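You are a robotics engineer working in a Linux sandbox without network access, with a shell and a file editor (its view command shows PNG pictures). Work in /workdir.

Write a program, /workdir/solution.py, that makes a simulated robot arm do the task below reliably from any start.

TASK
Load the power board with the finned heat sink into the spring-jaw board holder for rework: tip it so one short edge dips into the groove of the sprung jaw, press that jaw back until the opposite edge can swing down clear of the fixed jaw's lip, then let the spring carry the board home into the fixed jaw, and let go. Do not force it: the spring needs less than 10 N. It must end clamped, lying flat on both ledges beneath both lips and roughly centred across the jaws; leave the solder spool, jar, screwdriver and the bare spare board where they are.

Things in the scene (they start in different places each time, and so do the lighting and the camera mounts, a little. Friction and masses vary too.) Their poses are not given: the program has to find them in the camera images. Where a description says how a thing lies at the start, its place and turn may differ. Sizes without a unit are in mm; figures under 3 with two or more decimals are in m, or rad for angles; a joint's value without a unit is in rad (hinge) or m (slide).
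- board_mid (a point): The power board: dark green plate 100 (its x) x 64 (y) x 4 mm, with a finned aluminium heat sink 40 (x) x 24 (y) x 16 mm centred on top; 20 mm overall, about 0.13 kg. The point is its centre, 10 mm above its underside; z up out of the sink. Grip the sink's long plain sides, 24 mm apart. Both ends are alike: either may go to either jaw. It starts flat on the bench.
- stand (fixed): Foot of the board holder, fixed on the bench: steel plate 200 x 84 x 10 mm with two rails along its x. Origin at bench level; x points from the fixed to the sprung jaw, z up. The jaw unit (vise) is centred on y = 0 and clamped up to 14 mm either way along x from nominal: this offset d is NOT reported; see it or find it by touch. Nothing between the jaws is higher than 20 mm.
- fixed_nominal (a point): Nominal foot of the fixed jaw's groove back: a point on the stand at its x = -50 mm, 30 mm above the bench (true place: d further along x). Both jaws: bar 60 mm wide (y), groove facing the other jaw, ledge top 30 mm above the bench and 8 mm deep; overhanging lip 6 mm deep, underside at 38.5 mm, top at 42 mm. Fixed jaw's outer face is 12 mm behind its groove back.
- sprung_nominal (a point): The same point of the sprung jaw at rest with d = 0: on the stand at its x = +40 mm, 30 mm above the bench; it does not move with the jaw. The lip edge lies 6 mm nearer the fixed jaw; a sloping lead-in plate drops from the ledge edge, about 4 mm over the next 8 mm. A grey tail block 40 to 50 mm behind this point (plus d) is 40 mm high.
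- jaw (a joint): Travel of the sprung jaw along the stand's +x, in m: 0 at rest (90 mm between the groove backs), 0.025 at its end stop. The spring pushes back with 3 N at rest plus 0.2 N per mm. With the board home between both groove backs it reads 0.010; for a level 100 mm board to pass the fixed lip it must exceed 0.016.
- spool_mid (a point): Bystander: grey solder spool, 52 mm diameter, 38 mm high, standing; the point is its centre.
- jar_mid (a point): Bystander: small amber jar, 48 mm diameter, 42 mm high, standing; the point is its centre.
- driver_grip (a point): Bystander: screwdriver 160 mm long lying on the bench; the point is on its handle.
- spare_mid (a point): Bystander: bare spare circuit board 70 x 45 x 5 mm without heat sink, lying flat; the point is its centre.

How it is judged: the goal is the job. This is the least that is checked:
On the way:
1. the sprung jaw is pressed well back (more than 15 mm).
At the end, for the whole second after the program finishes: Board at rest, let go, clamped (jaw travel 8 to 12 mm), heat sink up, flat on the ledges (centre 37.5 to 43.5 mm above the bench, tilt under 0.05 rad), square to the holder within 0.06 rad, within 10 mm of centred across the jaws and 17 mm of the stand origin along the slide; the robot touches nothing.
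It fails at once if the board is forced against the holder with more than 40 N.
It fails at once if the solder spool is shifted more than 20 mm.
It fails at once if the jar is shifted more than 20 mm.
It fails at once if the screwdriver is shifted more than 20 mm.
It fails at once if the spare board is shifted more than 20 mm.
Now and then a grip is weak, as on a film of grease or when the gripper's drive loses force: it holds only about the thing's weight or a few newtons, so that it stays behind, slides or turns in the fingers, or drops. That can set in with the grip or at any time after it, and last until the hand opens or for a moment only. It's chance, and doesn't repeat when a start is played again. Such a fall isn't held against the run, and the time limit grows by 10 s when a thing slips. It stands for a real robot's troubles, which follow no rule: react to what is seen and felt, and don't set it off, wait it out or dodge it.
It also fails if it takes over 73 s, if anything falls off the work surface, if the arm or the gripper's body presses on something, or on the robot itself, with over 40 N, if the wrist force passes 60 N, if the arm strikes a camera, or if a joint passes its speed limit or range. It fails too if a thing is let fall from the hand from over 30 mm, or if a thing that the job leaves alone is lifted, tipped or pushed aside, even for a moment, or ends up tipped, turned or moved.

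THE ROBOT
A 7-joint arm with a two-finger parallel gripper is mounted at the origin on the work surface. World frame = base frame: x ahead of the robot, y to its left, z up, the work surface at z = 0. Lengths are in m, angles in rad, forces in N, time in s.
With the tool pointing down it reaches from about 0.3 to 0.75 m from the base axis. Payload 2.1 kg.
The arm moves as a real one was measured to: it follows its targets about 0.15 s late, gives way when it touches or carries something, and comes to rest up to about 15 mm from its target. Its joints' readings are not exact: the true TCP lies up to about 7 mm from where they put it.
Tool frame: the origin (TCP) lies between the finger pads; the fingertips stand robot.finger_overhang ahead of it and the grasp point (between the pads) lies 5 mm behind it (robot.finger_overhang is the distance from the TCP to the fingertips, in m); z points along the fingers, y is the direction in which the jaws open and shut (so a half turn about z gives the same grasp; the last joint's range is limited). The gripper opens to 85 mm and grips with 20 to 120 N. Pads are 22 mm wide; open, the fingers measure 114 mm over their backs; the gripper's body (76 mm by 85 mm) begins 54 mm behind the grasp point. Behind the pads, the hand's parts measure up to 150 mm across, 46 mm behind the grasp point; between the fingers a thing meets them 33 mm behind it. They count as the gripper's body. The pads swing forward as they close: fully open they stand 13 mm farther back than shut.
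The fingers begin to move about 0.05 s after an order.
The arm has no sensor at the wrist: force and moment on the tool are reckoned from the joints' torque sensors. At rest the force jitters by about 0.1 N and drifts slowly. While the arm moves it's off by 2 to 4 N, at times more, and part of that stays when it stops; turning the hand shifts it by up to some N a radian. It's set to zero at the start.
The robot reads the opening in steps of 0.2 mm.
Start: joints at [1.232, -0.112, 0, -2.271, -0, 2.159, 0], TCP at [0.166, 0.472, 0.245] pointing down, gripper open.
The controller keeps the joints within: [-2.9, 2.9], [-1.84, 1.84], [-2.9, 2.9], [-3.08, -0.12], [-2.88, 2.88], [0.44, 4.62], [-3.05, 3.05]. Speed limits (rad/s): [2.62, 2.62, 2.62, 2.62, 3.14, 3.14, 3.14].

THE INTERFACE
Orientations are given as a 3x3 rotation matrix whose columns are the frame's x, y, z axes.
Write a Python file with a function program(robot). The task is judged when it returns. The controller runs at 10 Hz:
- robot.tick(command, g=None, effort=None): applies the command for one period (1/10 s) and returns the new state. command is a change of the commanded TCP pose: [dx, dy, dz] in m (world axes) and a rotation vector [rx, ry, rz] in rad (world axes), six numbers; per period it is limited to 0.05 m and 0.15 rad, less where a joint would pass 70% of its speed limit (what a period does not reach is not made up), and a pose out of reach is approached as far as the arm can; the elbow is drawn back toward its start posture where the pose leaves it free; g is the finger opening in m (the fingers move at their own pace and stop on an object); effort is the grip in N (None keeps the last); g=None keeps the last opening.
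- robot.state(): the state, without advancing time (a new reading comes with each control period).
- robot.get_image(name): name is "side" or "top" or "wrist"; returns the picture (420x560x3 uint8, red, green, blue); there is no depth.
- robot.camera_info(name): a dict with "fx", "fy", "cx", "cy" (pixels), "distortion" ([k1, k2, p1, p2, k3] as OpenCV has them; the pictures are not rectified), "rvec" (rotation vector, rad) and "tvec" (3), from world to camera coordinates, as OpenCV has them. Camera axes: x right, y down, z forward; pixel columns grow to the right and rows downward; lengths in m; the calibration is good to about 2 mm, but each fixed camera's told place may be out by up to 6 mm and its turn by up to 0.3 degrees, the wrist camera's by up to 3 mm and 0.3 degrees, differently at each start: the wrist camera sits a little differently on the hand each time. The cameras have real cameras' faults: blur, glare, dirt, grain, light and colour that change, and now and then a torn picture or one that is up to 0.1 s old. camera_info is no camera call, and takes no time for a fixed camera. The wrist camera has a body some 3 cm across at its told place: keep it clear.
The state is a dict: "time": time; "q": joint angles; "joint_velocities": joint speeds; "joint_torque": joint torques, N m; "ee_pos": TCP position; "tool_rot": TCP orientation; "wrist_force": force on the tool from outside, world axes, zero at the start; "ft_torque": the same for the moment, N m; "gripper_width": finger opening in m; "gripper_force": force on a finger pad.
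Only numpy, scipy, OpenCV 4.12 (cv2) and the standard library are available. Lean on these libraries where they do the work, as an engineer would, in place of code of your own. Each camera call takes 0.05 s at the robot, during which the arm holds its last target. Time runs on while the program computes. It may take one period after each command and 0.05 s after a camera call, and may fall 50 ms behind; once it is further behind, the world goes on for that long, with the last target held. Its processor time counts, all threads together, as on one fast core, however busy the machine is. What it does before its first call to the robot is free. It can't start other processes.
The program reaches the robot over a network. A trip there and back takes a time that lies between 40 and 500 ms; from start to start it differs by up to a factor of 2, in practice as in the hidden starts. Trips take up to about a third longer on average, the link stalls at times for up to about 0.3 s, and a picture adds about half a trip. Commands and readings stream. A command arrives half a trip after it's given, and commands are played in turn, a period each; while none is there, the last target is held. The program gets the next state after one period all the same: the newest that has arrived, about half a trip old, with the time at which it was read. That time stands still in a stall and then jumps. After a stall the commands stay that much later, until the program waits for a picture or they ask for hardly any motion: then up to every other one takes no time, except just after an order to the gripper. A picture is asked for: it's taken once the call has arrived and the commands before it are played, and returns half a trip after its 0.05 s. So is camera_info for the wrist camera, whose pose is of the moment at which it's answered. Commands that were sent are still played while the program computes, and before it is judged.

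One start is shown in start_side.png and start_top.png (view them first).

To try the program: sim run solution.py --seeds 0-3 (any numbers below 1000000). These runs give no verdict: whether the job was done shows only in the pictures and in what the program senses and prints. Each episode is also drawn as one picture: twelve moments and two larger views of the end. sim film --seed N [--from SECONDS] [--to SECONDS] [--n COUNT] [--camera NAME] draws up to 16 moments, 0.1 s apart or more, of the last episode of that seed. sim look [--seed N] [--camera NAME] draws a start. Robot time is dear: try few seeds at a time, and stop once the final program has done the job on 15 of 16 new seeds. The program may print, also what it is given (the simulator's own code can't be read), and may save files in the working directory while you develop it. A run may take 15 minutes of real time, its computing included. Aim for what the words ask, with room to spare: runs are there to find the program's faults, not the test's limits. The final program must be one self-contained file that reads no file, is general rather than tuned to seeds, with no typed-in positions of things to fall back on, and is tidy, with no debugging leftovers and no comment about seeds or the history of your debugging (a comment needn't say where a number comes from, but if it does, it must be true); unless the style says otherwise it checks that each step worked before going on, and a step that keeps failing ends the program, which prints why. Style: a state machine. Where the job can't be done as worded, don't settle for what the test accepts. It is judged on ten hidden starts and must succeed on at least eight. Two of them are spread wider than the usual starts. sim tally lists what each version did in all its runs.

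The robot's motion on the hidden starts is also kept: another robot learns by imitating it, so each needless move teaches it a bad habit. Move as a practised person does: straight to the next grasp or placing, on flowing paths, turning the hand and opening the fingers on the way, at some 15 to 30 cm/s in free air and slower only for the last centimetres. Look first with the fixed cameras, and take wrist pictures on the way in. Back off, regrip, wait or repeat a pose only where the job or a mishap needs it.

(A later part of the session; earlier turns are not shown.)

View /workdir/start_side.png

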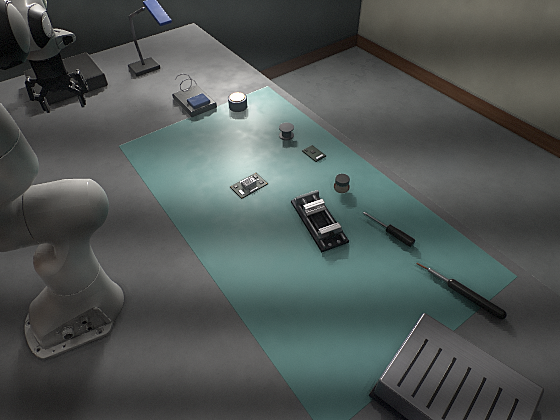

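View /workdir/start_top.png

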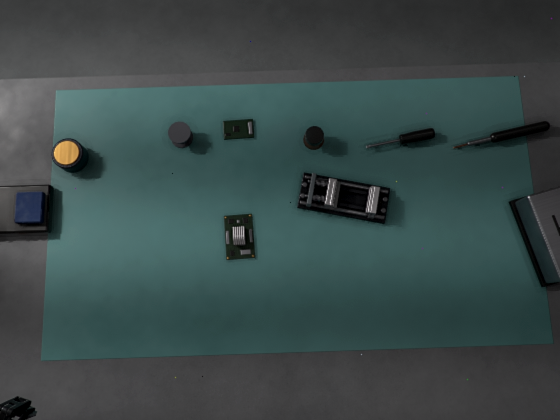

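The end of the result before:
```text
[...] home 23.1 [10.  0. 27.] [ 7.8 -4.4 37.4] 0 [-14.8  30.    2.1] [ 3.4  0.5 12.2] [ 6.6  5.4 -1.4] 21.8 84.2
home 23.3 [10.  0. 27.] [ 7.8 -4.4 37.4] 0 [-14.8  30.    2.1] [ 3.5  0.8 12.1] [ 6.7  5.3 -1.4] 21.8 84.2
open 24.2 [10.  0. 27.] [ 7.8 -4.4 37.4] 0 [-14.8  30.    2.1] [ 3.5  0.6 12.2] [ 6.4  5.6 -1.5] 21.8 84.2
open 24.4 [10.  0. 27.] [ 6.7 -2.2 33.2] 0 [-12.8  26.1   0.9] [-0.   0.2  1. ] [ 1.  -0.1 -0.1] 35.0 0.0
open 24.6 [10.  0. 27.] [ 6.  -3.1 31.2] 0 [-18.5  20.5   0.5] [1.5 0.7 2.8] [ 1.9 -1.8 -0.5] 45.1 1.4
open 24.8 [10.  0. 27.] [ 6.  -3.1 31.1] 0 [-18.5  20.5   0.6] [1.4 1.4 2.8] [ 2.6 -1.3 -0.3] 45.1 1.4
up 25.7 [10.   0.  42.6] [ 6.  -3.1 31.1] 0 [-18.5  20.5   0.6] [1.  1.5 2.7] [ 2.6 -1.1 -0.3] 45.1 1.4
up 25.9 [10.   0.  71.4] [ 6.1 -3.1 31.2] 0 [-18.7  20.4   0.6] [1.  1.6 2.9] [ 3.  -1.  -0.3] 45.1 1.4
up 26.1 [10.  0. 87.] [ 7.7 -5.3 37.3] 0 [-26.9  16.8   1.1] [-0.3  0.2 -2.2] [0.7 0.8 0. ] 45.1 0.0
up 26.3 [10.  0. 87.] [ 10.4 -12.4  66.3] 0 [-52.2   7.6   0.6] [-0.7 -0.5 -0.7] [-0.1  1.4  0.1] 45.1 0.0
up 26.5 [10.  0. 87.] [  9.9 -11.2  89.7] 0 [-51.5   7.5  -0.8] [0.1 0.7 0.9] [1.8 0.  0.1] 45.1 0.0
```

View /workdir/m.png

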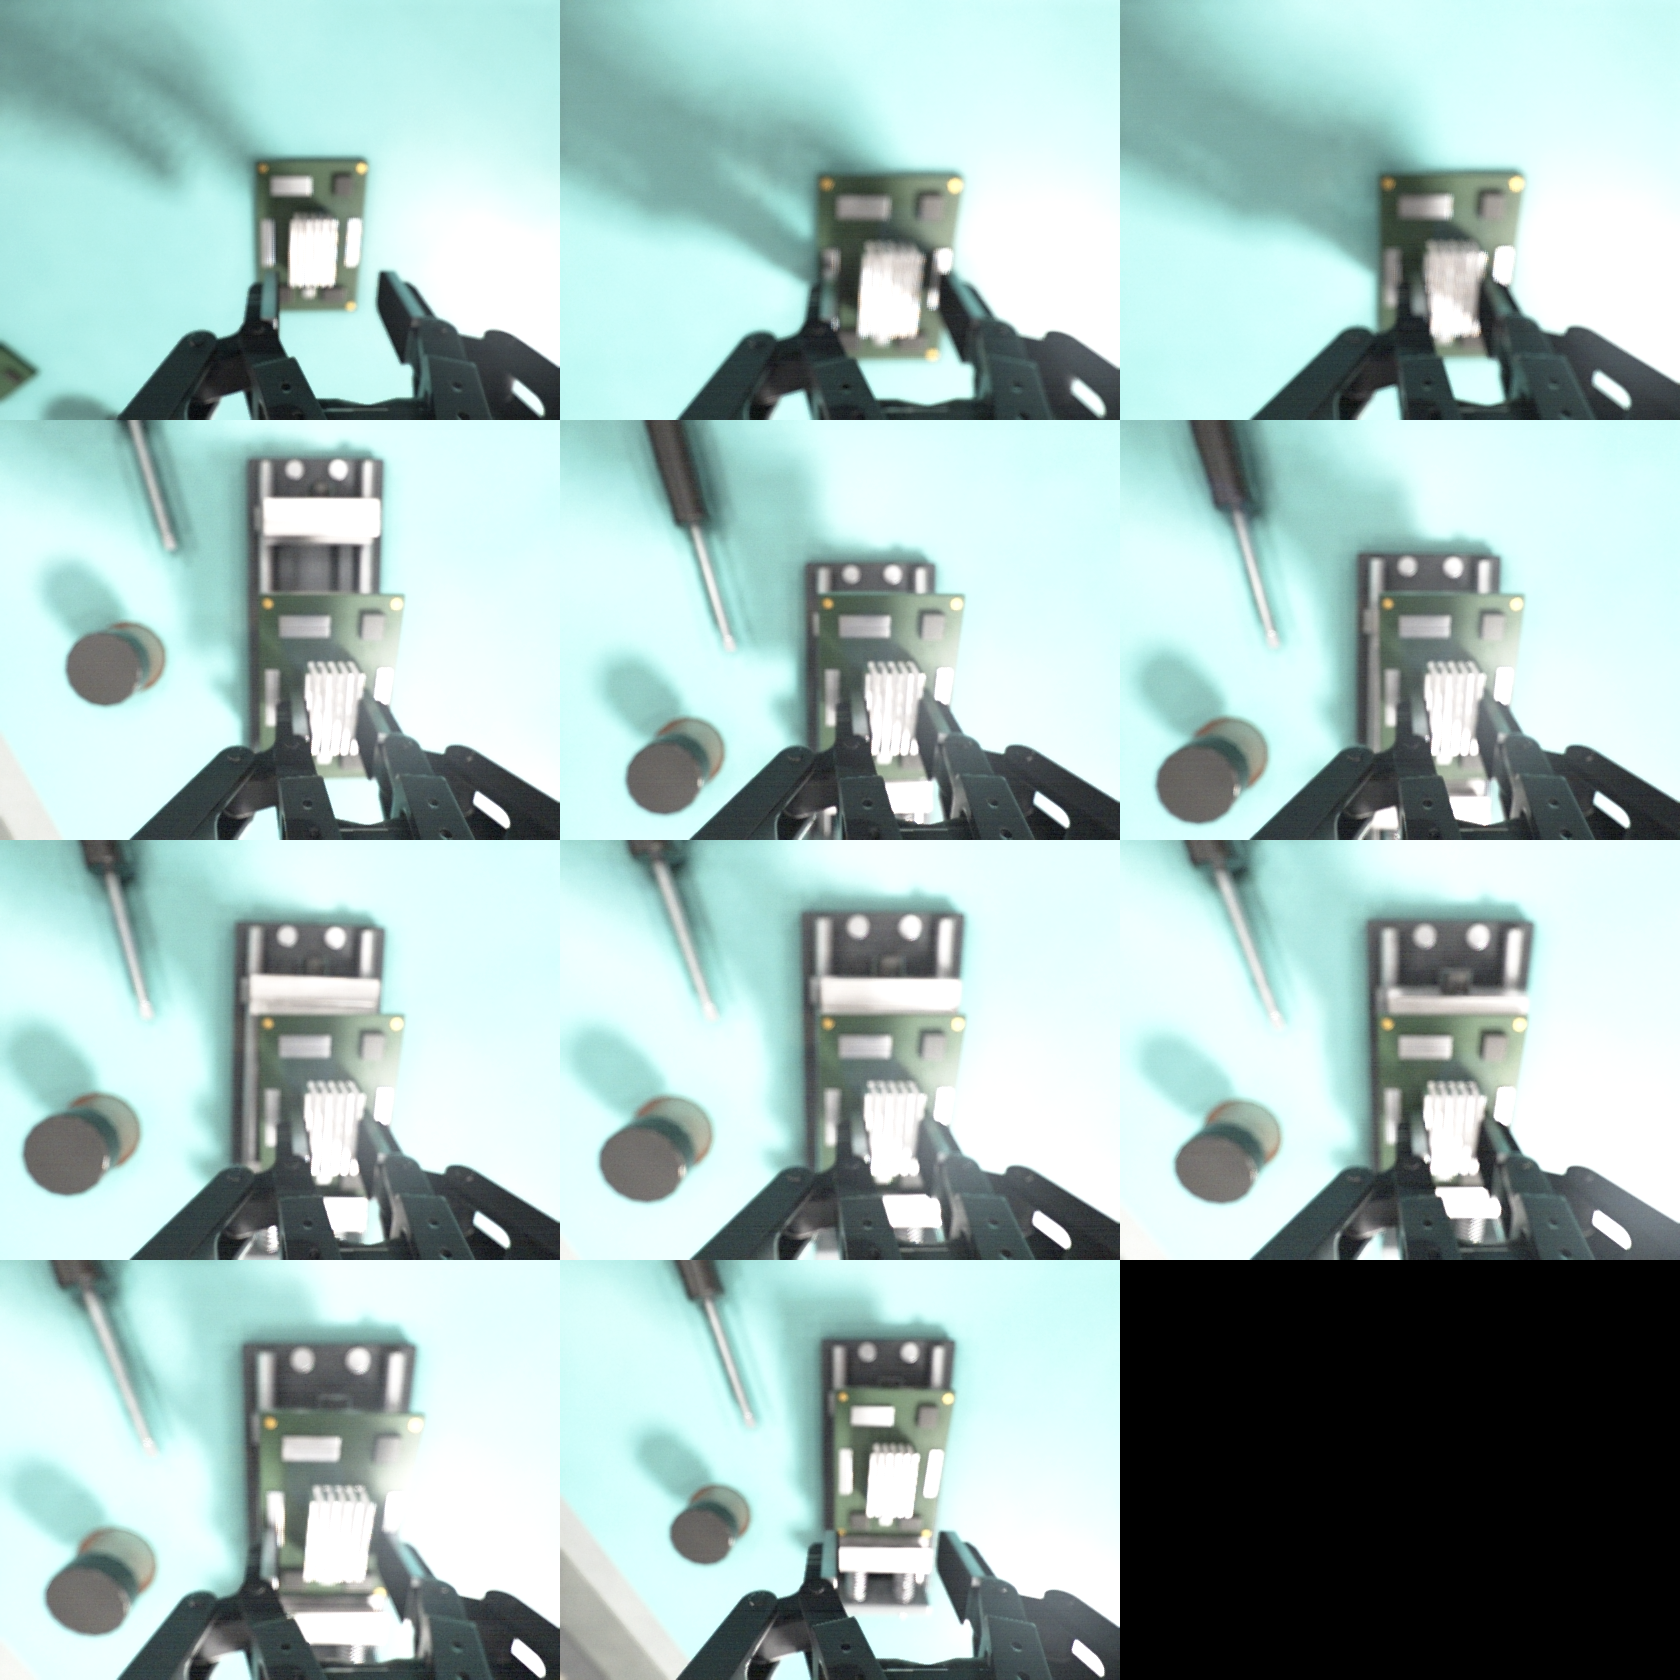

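```bash
cd /workdir; cat > kin.py <<'E'
import numpy as np
DH=[(0,.333,0),(0,0,-np.pi/2),(0,.316,np.pi/2),(.0825,0,np.pi/2),(-.0825,.384,-np.pi/2),(0,0,np.pi/2),(.088,0,np.pi/2)]
def frames(q):
    T=np.eye(4);F=[]
    for (a,d,al),t in zip(DH,q):
        c,s,ca,sa=np.cos(t),np.sin(t),np.cos(al),np.sin(al)
        T=T@np.array([[c,-s,0,a],[s*ca,c*ca,-sa,-d*sa],[s*sa,c*sa,ca,d*ca],[0,0,0,1]]);F.append(T)
    return F
def jac(q,p):
    F=frames(q);return np.array([np.r_[np.cross(T[:3,2],p-T[:3,3]),T[:3,2]] for T in F]).T
E
cat > id.py <<'E'
import pickle,numpy as np
from kin import *
from scipy.spatial.transform import Rotation as Ro
np.set_printoptions(precision=1,suppress=True,linewidth=200)
L=pickle.load(open('d/e1.pkl','rb'))[0]
s=L[0][2];T=frames(s['q'])[-1];print(1e3*T[:3,:3].T@(s['ee_pos']-T[:3,3]),T[:3,:3].T@s['tool_rot'])
for i in range(3,len(L)-1,2):
    p,R,_=L[i-3];s=L[i][2]
    e=np.r_[p-s['ee_pos'],Ro.from_matrix(R@s['tool_rot'].T).as_rotvec()]
    J=jac(s['q'],s['ee_pos']);eq=np.linalg.pinv(J)@e
    if i<135 or i>255 or i%6==1:print(round(s['time'],1),eq*1e3,(s['joint_velocities']*1e3).round(),round(s['q'][2]*1e3))
E
python3 id.py
```

```text
[ -0.   -0.  266.4] [[ 1.  0.  0.]
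 [ 0.  1. -0.]
 [ 0.  0.  1.]]
0.3 [-2.6 -0.8 -2.8 -3.2 -0.4  2.3 -2.3] [-1. -1. -0. -0. -0. -0.  1.] 0
0.5 [-15.3  -6.3 -17.  -22.2  -3.5  19.6 -19.2] [ -84.   -0. -103.  -59.    0.   -0.    0.] -8
0.7 [-21.1  -8.6 -23.1 -34.3  -9.4  43.8 -29.4] [-205.   -0. -205. -141.  -11.  111. -191.] -40
0.9 [-25.3   0.7 -27.4 -29.6 -11.3  50.1 -31.7] [-267.   38. -249. -154.  -29.  203. -245.] -85
1.1 [-28.6  18.5 -31.1 -13.6  -8.7  49.6 -35.6] [-325.  141. -279.  -72.   -3.  234. -306.] -138
1.3 [-28.8  40.5 -31.4  10.5   3.3  42.4 -40.7] [-359.  245. -269.    1.    0.  279. -328.] -194
1.5 [-28.6  67.3 -27.3  47.5  33.8  24.3 -52.4] [-374.  348. -211.  169.   26.  204. -311.] -242
1.7 [-33.7  84.7 -19.   68.1  53.2  14.8 -59.6] [-384.  452. -124.  336.  191.  107. -343.] -274
1.9 [-33.5  77.2  -4.4  71.9  51.8   3.  -49.4] [-378.  472.  -23.  406.  195.   32. -265.] -289
2.1 [-30.4  61.3   4.7  65.   44.   -4.4 -38.6] [-289.  393.   -1.  381.  134.   -0. -160.] -290
2.3 [-21.9  36.9  11.2  45.7  35.3 -10.8 -29.9] [-210.  249.   61.  257.   49.   -0.  -49.] -287
2.5 [-11.4   9.5  11.4  18.9  23.3 -11.5 -22.1] [-110.   60.  109.   73.    0.   -1.   -0.] -268
2.7 [ -9.2   5.8   6.4  13.7  14.9 -10.9 -16.5] [-77.  -1.  89.   9.  -0.   0.   1.] -248
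2.9 [ -5.7   4.6   3.3  12.4   7.1 -10.4 -11.3] [-89.  -1.  85.   5.   1.   0.  -0.] -231
3.1 [-2.4  3.5  0.5 11.2 -0.5 -9.9 -6.2] [-77.  -0.  79.   5.  -1.  -0.  -1.] -214
4.0 [ 2.1  1.5 -3.7  8.8 -8.8 -9.   4.1] [ 0.  0. -0.  0. -0.  0. -0.] -182
4.2 [ 1.4  7.9 -2.8  7.7 -7.  -1.4  3.1] [-30.   0.  33.   0.  -9.   0.  -0.] -181
4.4 [-0.1 33.6  0.1  1.9 -1.2 40.3 -0.2] [-82. 159.  86.  -1.  -0.  79.  -0.] -167
4.6 [-0.4 25.5  0.8  1.3  0.8 40.6 -1.4] [-72. 270.  84.  -0.   0. 257.  -0.] -149
4.8 [ 1.6 -3.  -2.8  1.9 -3.8 10.9  1.8] [-45.  50.  50.   1.  -4.  73.  -0.] -136
5.0 [ 3.2 -4.3 -4.  -1.1 -5.3  8.5  5.3] [-46.   0.  42.  15. -25.  -0.   0.] -127
5.2 [ 4.4 -4.8 -4.9 -1.9 -5.8  8.8  8.9] [-43.   0.  43.  -0. -25.   1.   0.] -119
5.4 [ 5.4 -5.2 -5.8 -2.  -6.   9.1 12.5] [-38.   0.  37.   1. -24.   1.   0.] -110
6.2 [ 7.4 -5.9 -7.6 -2.9 -6.7  9.6 19.3] [-0. -0.  0.  1. -0.  0.  0.] -95
6.4 [  8.  -14.6  -8.5  -3.8  -7.8   1.1  20.4] [ -8.  -7.   7.  15. -14.  -0.  -0.] -94
6.6 [ 10.2 -48.1 -11.9  -7.4 -13.  -48.1  25.7] [ -15. -182.   14.    6.  -43.   -1.   27.] -92
6.8 [  9.3 -41.  -11.3  -1.7 -15.6 -65.5  27.5] [ -19. -307.   14.    7.  -46. -289.   30.] -89
7.0 [  4.7  -3.4  -8.6   2.5 -13.1 -31.5  20.3] [ -36.  -85.   23.    0.  -24. -102.    0.] -85
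7.2 [-11.5   0.2  -6.   10.3  -7.4 -32.4 -24.4] [-116.   -2.    2.    0.  -55.    1.    0.] -82
7.4 [-24.6   5.3  -1.5  26.7  -3.1 -44.1 -67.6] [-232.   -0.   -2.   19.    2.   -0. -363.] -82
7.6 [-29.6  17.2  -0.2  43.5  -2.5 -53.6 -83.9] [-289.    4.   -3.  108.    0.  -89. -514.] -82
7.8 [-35.1  30.9   0.3  59.7  -1.1 -58.  -97.6] [-317.   76.   -2.  191.   -1. -112. -586.] -82
8.0 [-33.5  36.9   2.3  69.5  -0.4 -62.3 -93.7] [-321.  142.   -2.  280.   -0. -138. -606.] -82
8.2 [-31.9  41.2   4.4  76.8   0.5 -65.1 -88.6] [-297.  170.   -2.  333.   -0. -167. -572.] -82
8.4 [-30.1  44.7   6.   82.    1.6 -66.  -82.3] [-251.  186.   -1.  351.   -1. -172. -497.] -82
8.6 [-21.9  39.9   7.3  73.8   1.9 -60.7 -62.4] [-186.  176.    5.  320.   -0. -154. -373.] -82
8.8 [-12.8  29.6   6.5  57.    0.2 -51.9 -41.2] [-125.  128.   34.  224.    0. -109. -214.] -78
9.0 [ -3.1  15.3   3.9  33.3  -3.2 -39.9 -19.3] [-36.  45.  36.  71.  -1. -38. -39.] -71
9.2 [ -3.2  12.2   1.4  28.5  -5.1 -36.7 -16.6] [-5. -1. 18.  3. -0. -5.  1.] -65
9.4 [ -2.4  12.2   0.5  28.2  -7.  -36.2 -15.5] [-23.   1.  21.   1.   0.  -0.  -1.] -62
9.6 [ -1.1  12.1  -0.3  28.1  -9.  -36.2 -14.2] [-17.  -0.  21.   0.  -4.   0.   0.] -58
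10.5 [ -0.3  11.9  -1.1  27.9  -9.7 -36.1 -11.6] [ 0.  0.  0. -0. -1.  0. -1.] -50
10.7 [  0.8  15.2  -0.8  28.9  -9.8 -33.7 -10. ] [-3.  4. 10. -1. -2.  1.  1.] -49
10.9 [  6.6  31.9  -1.2  35.6 -11.4 -17.5   1.3] [ 0. 81. 52. 16. -3.  0.  0.] -44
11.1 [ 13.7  40.5  -5.3  39.1 -15.1   5.3  19. ] [  0. 188.  76.  90.  -5.   0.  -0.] -30
11.3 [ 19.5  37.7 -10.2  35.9 -17.6  18.1  34.6] [ 42. 209.  34. 108.  -4.  88.  31.] -19
11.5 [ 17.5  26.6 -12.5  30.  -16.2  13.6  34.1] [ 45. 156.  11.  96. -14.  62.  55.] -14
11.7 [ 13.5  10.5 -12.9  17.6 -14.2   9.4  29. ] [ 0. 40.  1. 50. -6. -0.  8.] -13
11.9 [ 13.3   9.  -12.6  12.9 -13.8   9.3  28.5] [ 0. -1.  0. 11. -2. -0.  3.] -13
12.1 [ 13.    9.  -12.3  12.5 -13.4   9.3  28.1] [-1.  0. -2. -1. -4.  0.  2.] -13
12.3 [ 12.8   9.  -12.1  12.5 -13.    9.3  27.9] [-0. -1. -1.  1. -3.  1.  1.] -13
13.2 [ 12.4   9.  -11.6  12.5 -12.3   9.3  27.4] [ 0. -0.  0. -0. -0. -0.  0.] -13
13.4 [  9.6   5.7 -12.    6.7 -11.7  11.7  23.9] [ 0. -1. -0. -0. -5.  1. -0.] -13
13.6 [ -4.  -16.3 -11.8 -31.3  -9.   27.7   2. ] [-106.   -0.   -1.   -9.  -23.    1.    1.] -13
13.8 [-12.5 -46.2  -6.8 -74.5  -9.   47.3 -26.5] [-169.  -27.  -13. -119.   -3.   64.  -95.] -15
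14.0 [-10.5 -54.3  -4.  -81.9  -9.2  49.6 -29.6] [-168. -139.  -15. -225.   -1.   81. -177.] -18
14.2 [ -4.8 -41.3  -2.3 -64.3  -9.3  45.7 -22.4] [-114. -123.   -2. -189.    0.   66. -124.] -20
14.4 [  2.9 -26.9  -0.9 -41.3 -10.1  36.6 -11.4] [ -6. -39.  -0. -64.   0.  32. -14.] -20
14.6 [  2.8 -24.4  -1.  -36.6 -10.2  33.3 -11. ] [-0. -1. -2. -4.  0.  6. -0.] -20
14.8 [  2.8 -24.4  -1.  -36.4 -10.2  32.9 -11. ] [ 0.  0. -1. -1.  1.  1.  0.] -20
15.0 [  2.8 -24.4  -1.  -36.4 -10.2  32.9 -11. ] [ 0.  0. -0. -0. -1. -0.  0.] -20
15.9 [  2.8 -24.4  -1.1 -36.4 -10.3  32.9 -11. ] [-1. -0.  1.  1. -0. -0.  0.] -19
16.1 [  5.  -22.6  -0.8 -33.3 -10.7  31.5  -8. ] [ 0. -0. 10.  0. -0.  2.  0.] -19
16.3 [  3.9 -22.6  -2.6 -33.3 -11.5  31.2  -7.4] [-1. -0.  5.  0.  0.  1.  1.] -16
16.5 [  3.9 -22.6  -2.6 -33.3 -11.5  31.2  -7.4] [ 0. -0.  1. -0.  0. -0. -0.] -16
16.7 [  3.9 -22.6  -2.6 -33.3 -11.5  31.2  -7.4] [ 1.  0. -0. -0. -0. -0. -0.] -16
17.3 [  5.1 -20.8  -3.8 -30.1 -12.6  29.5  -3.9] [-1.  0. -1. -0. -1. -0.  0.] -13
17.9 [  6.1 -19.   -4.8 -27.  -13.   27.8  -0.2] [-0. -0.  0. -0. -2. -1.  1.] -10
18.5 [  7.3 -17.2  -5.8 -23.8 -13.6  26.2   3.4] [-1.  0.  0.  0. -2. -0.  0.] -7
19.1 [  8.8 -15.3  -6.4 -20.6 -14.2  24.6   6.8] [-0. -1. 14. -0. -2.  1. -0.] -5
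19.7 [  6.1 -17.2  -7.2 -23.8 -13.7  25.8   4. ] [-0.  0. -1. -1. -3.  0.  1.] -4
20.3 [  3.6 -19.   -7.5 -27.  -13.   27.1   1.1] [-1.  0.  0.  1. -0. -0.  0.] -4
20.9 [  5.7 -19.   -6.2 -27.  -13.4  27.1   1.7] [ 0. -0. -1. -0.  0. -0. -0.] -4
21.5 [  5.  -20.9  -5.6 -30.1 -13.3  28.4  -0.9] [-0.  1.  0.  0. -0. -0.  0.] -4
22.1 [  4.4 -22.7  -5.  -33.3 -13.2  29.7  -3.4] [-1.  0. -1. -0. -1. -0. -0.] -4
22.7 [  3.7 -24.5  -4.4 -35.9 -13.2  31.   -5.9] [-4. -0.  0. -1. -0. -0.  0.] -4
23.3 [  3.8 -21.3  -4.3 -33.4 -13.1  33.   -5.9] [ -1.   0.  -0. -16.  -1.  14.   0.] -4
23.9 [  3.7 -18.1  -4.3 -32.  -13.   34.6  -6. ] [  1.   0.   1. -17.  -0.  16.  -0.] -4
24.5 [  3.7 -14.8  -4.2 -29.3 -12.8  34.9  -6. ] [-0.  0.  0. -0. -0. -0. -0.] -4
25.1 [  3.6 -14.7  -4.2 -25.4 -12.8  31.   -5.9] [-1.  0. -0.  0. -1. -0.  0.] -4
25.7 [  3.6 -11.4  -4.1 -21.9 -12.7  30.7  -5.9] [-0.  0. -1. -0. -0.  0.  0.] -4
26.3 [  3.6  -8.2  -4.1 -18.4 -12.6  30.4  -5.9] [-0.  0. -0.  0. -0.  1. -0.] -4
26.9 [  3.6 -11.4  -4.1 -18.2 -12.7  26.1  -5.8] [ 1. -1. -0. -0.  0.  0. -0.] -4
27.5 [  3.6 -14.7  -4.2 -17.9 -12.7  22.   -5.8] [ 1. -1. -0. -0.  0.  3.  0.] -4
28.1 [  3.6 -16.4  -4.2 -17.7 -12.8  18.3  -5.7] [  1. -17.  -0.  -0.   1.  -1.   0.] -4
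28.7 [  3.6 -17.6  -4.2 -17.3 -12.8  14.8  -5.6] [ 0. -2.  0. -2.  0. -1.  1.] -4
29.1 [  3.6 -14.9  -4.2 -17.3 -12.8  14.7  -5.7] [-0.  0.  0.  0.  0. -1.  0.] -4
29.3 [  3.6 -14.9  -4.2 -17.3 -12.8  14.7  -5.7] [ 1. -0.  0. -1.  0. -0. -1.] -4
29.5 [  3.6 -17.   -4.2 -16.9 -12.8  11.2  -5.6] [ -0. -15.  -0.  -0.   0.  -0.   0.] -4
29.7 [  3.6 -15.2  -4.2 -16.9 -12.8  11.2  -5.6] [-1.  1.  0.  1.  0. -0. -0.] -4
29.9 [  3.6 -15.2  -4.2 -16.9 -12.8  11.2  -5.6] [ 0.  0.  0.  0. -0. -1. -0.] -4
30.1 [  5.6 -17.1  -6.1 -20.  -11.3  12.4   5.1] [ 0. -0. -0.  0. -0.  0. -0.] -4
30.1 [ 20.4 -31.1 -20.5 -42.7   0.1  21.5  84.3] [-0. -0. -0. -0. -0.  0. -0.] -4
30.5 [ 31.  -46.9 -29.4 -67.5   8.   36.4 138.1] [ 27. -67. -11. -97.   0.  -0. 329.] -5
30.7 [ 46.9 -63.2 -44.3 -96.3  26.9  53.7 235.2] [ 116. -100. -105. -156.   19.   25.  729.] -15
30.9 [  53.2  -70.5  -50.5 -106.8   36.4   58.1  277.5] [ 187. -155. -155. -251.   82.   90.  989.] -42
31.1 [  56.2  -69.7  -52.4 -105.5   38.8   56.1  293.8] [ 191. -179. -163. -280.   81.   98. 1113.] -75
31.3 [ 55.3 -65.  -49.9 -97.9  37.1  51.9 288.5] [ 186. -177. -149. -276.   63.   96. 1149.] -106
31.5 [ 49.3 -58.2 -43.6 -86.1  33.3  46.2 260.6] [ 162. -161. -124. -251.   39.   86. 1091.] -134
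31.7 [ 38.6 -49.  -33.5 -70.9  28.1  40.2 210.2] [ 117. -137.  -83. -207.   14.   70.  934.] -155
31.9 [ 23.8 -37.3 -20.4 -52.4  21.6  33.8 136.8] [  57. -101.  -32. -146.   -0.   51.  675.] -167
32.1 [  8.2 -24.4  -6.9 -32.8  13.2  27.4  53.1] [  4. -51.  -1. -71.  -0.  27. 310.] -169
32.3 [  3.4 -19.7  -1.9 -26.    9.9  24.4  23.2] [ 0. -4. -0. -7.  0.  8. 61.] -169
32.5 [  2.5 -19.7  -0.9 -25.7   9.3  23.7  17.2] [ 0.  0.  0. -1.  1.  2. 18.] -169
33.5 [  4.7 -20.3  -3.8 -25.8   0.3  22.9  18. ] [-0.  0. -1. -0. -0.  0. -0.] -148
33.7 [  5.6 -18.5  -5.3 -23.4   1.3  22.   26.3] [-12.   0.  12.  -0.  -0.   2.  52.] -148
33.9 [ 10.1  -6.2 -12.1  -5.8   6.2  14.4  67. ] [-15.   0.  -1.  -0.   0.  17. 340.] -146
34.1 [ 13.2  15.9 -18.2  23.3  13.2   1.8 106.5] [-18.   1.  -1.  43.  -0.  -1. 653.] -146
34.3 [ 14.8  37.2 -22.9  46.3  21.3 -12.1 139. ] [ -1.  98. -38. 146.  -0.  -1. 840.] -149
34.5 [ 16.8  41.8 -24.1  58.6  32.7 -30.3 160.9] [   0.  184.  -60.  227.   34.    0. 1004.] -159
34.7 [ 20.3  40.2 -26.3  64.2  33.9 -50.2 172. ] [  33.  192.  -89.  248.   93.  -12. 1051.] -173
34.9 [ 18.9  39.4 -25.9  65.5  34.2 -56.  167.2] [  45.  181.  -95.  269.   93. -107. 1039.] -192
35.1 [ 15.1  37.1 -22.6  61.7  32.9 -53.  149.3] [  19.  168.  -68.  251.   75. -107.  934.] -209
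35.3 [ 10.3  30.9 -16.9  53.5  28.9 -48.2 119.6] [ -0. 139. -37. 206.  44. -87. 751.] -219
35.5 [  2.4  21.4  -8.1  40.8  24.6 -41.7  75.1] [ -0.  87. -11. 132.  -1. -55. 486.] -224
35.7 [ -6.   11.2   1.2  26.9  18.9 -34.9  26.1] [ -3.  24.   1.  36.   0. -16. 148.] -224
35.9 [ -6.7   9.5   3.5  24.4  15.8 -33.2  14. ] [-46.   0.  46.   6.   1.   0.  30.] -222
```

```bash
cd /workdir; cat > id2.py <<'E'
import pickle,numpy as np,sys
from kin import *
from scipy.spatial.transform import Rotation as Ro
from scipy.optimize import least_squares
np.set_printoptions(precision=2,suppress=True,linewidth=200)
def fk(q):
    T=frames(q)[-1];return T[:3,3]+.2664*T[:3,2],T[:3,:3]
def prep(f,n=None):
    L=pickle.load(open(f,'rb'))[0][:n];out=[]
    for l in L:
        p,R,s=l[:3]
        if len(l)>3: p=p+l[3][:3];R=Ro.from_rotvec(l[3][3:]).as_matrix()@R
        out.append((p,R,s))
    return out
q0=np.array([1.232,-.1072,0,-2.2701,0,2.1593,0])
def qds(L,kn):
    q=q0.copy();Q=[]
    for i,(p,R,s) in enumerate(L):
        reps=1
        for it in range(3):
            pp,RR=fk(q);J=jac(q,pp);Ji=np.linalg.pinv(J)
            q=q+Ji@np.r_[p-pp,Ro.from_matrix(R@RR.T).as_rotvec()]
            if it==0:q=q+kn*(np.eye(7)-Ji@J)@(q0-q)
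        Q.append(q)
    return np.array(Q)
L=prep('d/e1.pkl')
t=np.array([l[2]['time'] for l in L]);q=np.array([l[2]['q'] for l in L]);v=np.array([l[2]['joint_velocities'] for l in L])
for kn in (.03,.05,.06,.08,.1):
    Q=qds(L,kn);print(kn,Q[[10,20,31,47,100,130],2]*1e3,q[[13,23,32,48,103,133],2]*1e3)
Kq=np.array([40,30,50,25,35,25,10.]);Dq=np.array([4,6,5,5,3,2,1.])
a=np.gradient(v,axis=0)/.1
Jf=np.array([jac(x,frames(x)[-1][:3,3]+.107*frames(x)[-1][:3,2]) for x in q])
ok=np.r_[True,np.abs(np.diff(t)-.1)<.03];ok=np.convolve(~ok,np.ones(5),'same')==0
def res(x,Q):
    dl,kx,kr,dx,dr,ds=x[:6];tf=x[6:13];m=x[13:20]
    idx=np.arange(len(t))-dl
    qd=np.stack([np.interp(idx,np.arange(len(t)),Q[:,j]) for j in range(7)],1)
    e=qd-q
    w=np.einsum('nij,nj->ni',Jf,e)*np.r_[[kx]*3,[kr]*3]-np.einsum('nij,nj->ni',Jf,v)*np.r_[[dx]*3,[dr]*3]
    tau=Kq*e-ds*Dq*v+np.einsum('nij,ni->nj',Jf,w)-m*a
    r=np.where(np.abs(v)>.008,tau-tf*np.sign(v),np.sign(tau)*np.maximum(0,np.abs(tau)-tf))
    return r[ok].ravel()
for kn in (.05,.06,.08,.1):
    Q=qds(L,kn)
    r=least_squares(res,np.r_[3,400,15,37,2,1,[.5]*7,[.5]*7],args=(Q,),loss='soft_l1',f_scale=.1,x_scale='jac')
    print(kn,r.cost,r.x,np.median(np.abs(r.fun)),r.fun.reshape(-1,7).std(0))
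E
python3 id2.py
```

```text
0.03 [-242.58 -358.58 -330.59 -269.17 -207.06 -210.12] [-193.51 -286.68 -181.57  -94.67  -13.44  -15.95]
0.05 [-242.38 -349.55 -311.81 -247.65 -187.02 -202.31] [-193.51 -286.68 -181.57  -94.67  -13.44  -15.95]
0.06 [-242.29 -345.43 -304.65 -240.95 -181.33 -201.61] [-193.51 -286.68 -181.57  -94.67  -13.44  -15.95]
0.08 [-242.1  -337.92 -293.66 -232.24 -173.69 -201.73] [-193.51 -286.68 -181.57  -94.67  -13.44  -15.95]
0.1 [-241.91 -331.27 -286.   -227.24 -168.85 -202.26] [-193.51 -286.68 -181.57  -94.67  -13.44  -15.95]
0.05 342.75600684607286 [  4.47 -37.08 -14.4  -36.4   -1.66  -0.66   6.62   1.35  10.06   1.92   6.28   0.52   0.67  -3.25   0.19 -12.19   0.21  -1.91  -0.17   0.16] 0.01578360571902576 [5.81 0.79 8.2  0.87 3.15 0.19 0.72]
0.06 339.4424116049019 [  4.35 -36.77 -14.53 -37.42  -1.81  -0.59   6.61   1.34  10.06   1.93   6.29   0.53   0.66  -2.83   0.21 -12.03   0.25  -1.96  -0.16   0.16] 0.01486635266446229 [5.76 0.8  8.12 0.88 3.11 0.18 0.71]
0.08 334.991692722933 [  3.98 -36.62 -14.55 -38.55  -2.23  -0.34   6.61   1.29  10.06   1.9    6.32   0.55   0.66  -2.89   0.23 -11.94   0.36  -2.1   -0.1    0.15] 0.008451807940332845 [5.7  0.78 8.01 0.87 3.06 0.17 0.7 ]
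0.1 332.0523815769897 [  3.83 -35.74 -14.59 -38.99  -2.41  -0.23   6.61   1.27  10.06   1.88   6.34   0.55   0.66  -2.89   0.26 -11.87   0.42  -2.23  -0.05   0.15] 0.006784547933038287 [5.67 0.77 7.94 0.86 3.03 0.17 0.69]
```

```bash
cd /workdir; sed -i 's/@(q0-q)$/@((q0-q)*np.eye(7)[2])/; s/for kn in (.03,.05,.06,.08,.1)/for kn in (.1,.15,.2,.25)/; s/for kn in (.05,.06,.08,.1)/for kn in (.08,.1,.12,.15,.2)/' id2.py; python3 id2.py
```

```text
0.1 [-193.54 -224.53 -139.41  -69.09   -8.61  -10.17] [-193.51 -286.68 -181.57  -94.67  -13.44  -15.95]
0.15 [-173.14 -175.25  -84.77  -30.54    0.14   -4.64] [-193.51 -286.68 -181.57  -94.67  -13.44  -15.95]
0.2 [-155.12 -137.82  -51.65  -13.44    1.76   -2.69] [-193.51 -286.68 -181.57  -94.67  -13.44  -15.95]
0.25 [-139.18 -109.3   -31.57   -5.9     1.87   -1.62] [-193.51 -286.68 -181.57  -94.67  -13.44  -15.95]
0.08 21.20018998726536 [ 4.19 -8.75 -4.17 -5.8   0.01  0.15  0.5   0.51  0.47  0.82  0.57  0.76  0.08 -0.35  0.07 -0.16 -0.15  0.06  0.12 -0.  ] 0.0 [0.47 0.16 0.42 0.26 0.18 0.18 0.13]
0.1 19.0936443444054 [  4.79  33.5   -2.6  -14.68  -0.2   -0.05   1.08   0.62   0.82   0.8    0.8    0.7    0.14   0.13   0.15   0.74  -0.17  -0.06   0.01  -0.  ] 0.0 [0.36 0.21 0.36 0.26 0.15 0.2  0.18]
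0.12 29.83374364990811 [  4.6   36.86  -3.34 -15.36  -0.24   0.04   1.63   0.62   1.     0.83   0.9    0.69   0.24  -0.18   0.17   2.79  -0.16   0.99   0.04  -0.01] 0.0 [0.59 0.22 0.67 0.27 0.27 0.19 0.19]
0.15 45.73055974333121 [  4.76  21.27  -0.27 -18.13  -0.25  -0.07   2.4    0.67   1.34   0.79   1.16   0.74   0.35  -0.31   0.17   5.25  -0.14   0.67   0.03  -0.06] 0.0 [1.   0.25 1.11 0.27 0.43 0.21 0.24]
0.2 65.24391731150614 [  5.07 -12.68   4.84 -19.12  -0.53  -0.25   3.12   0.72   1.66   0.71   1.41   0.84   0.45  -0.14   0.2    7.27  -0.1    0.65   0.01  -0.14] 0.0 [1.52 0.28 1.61 0.27 0.62 0.25 0.33]
```

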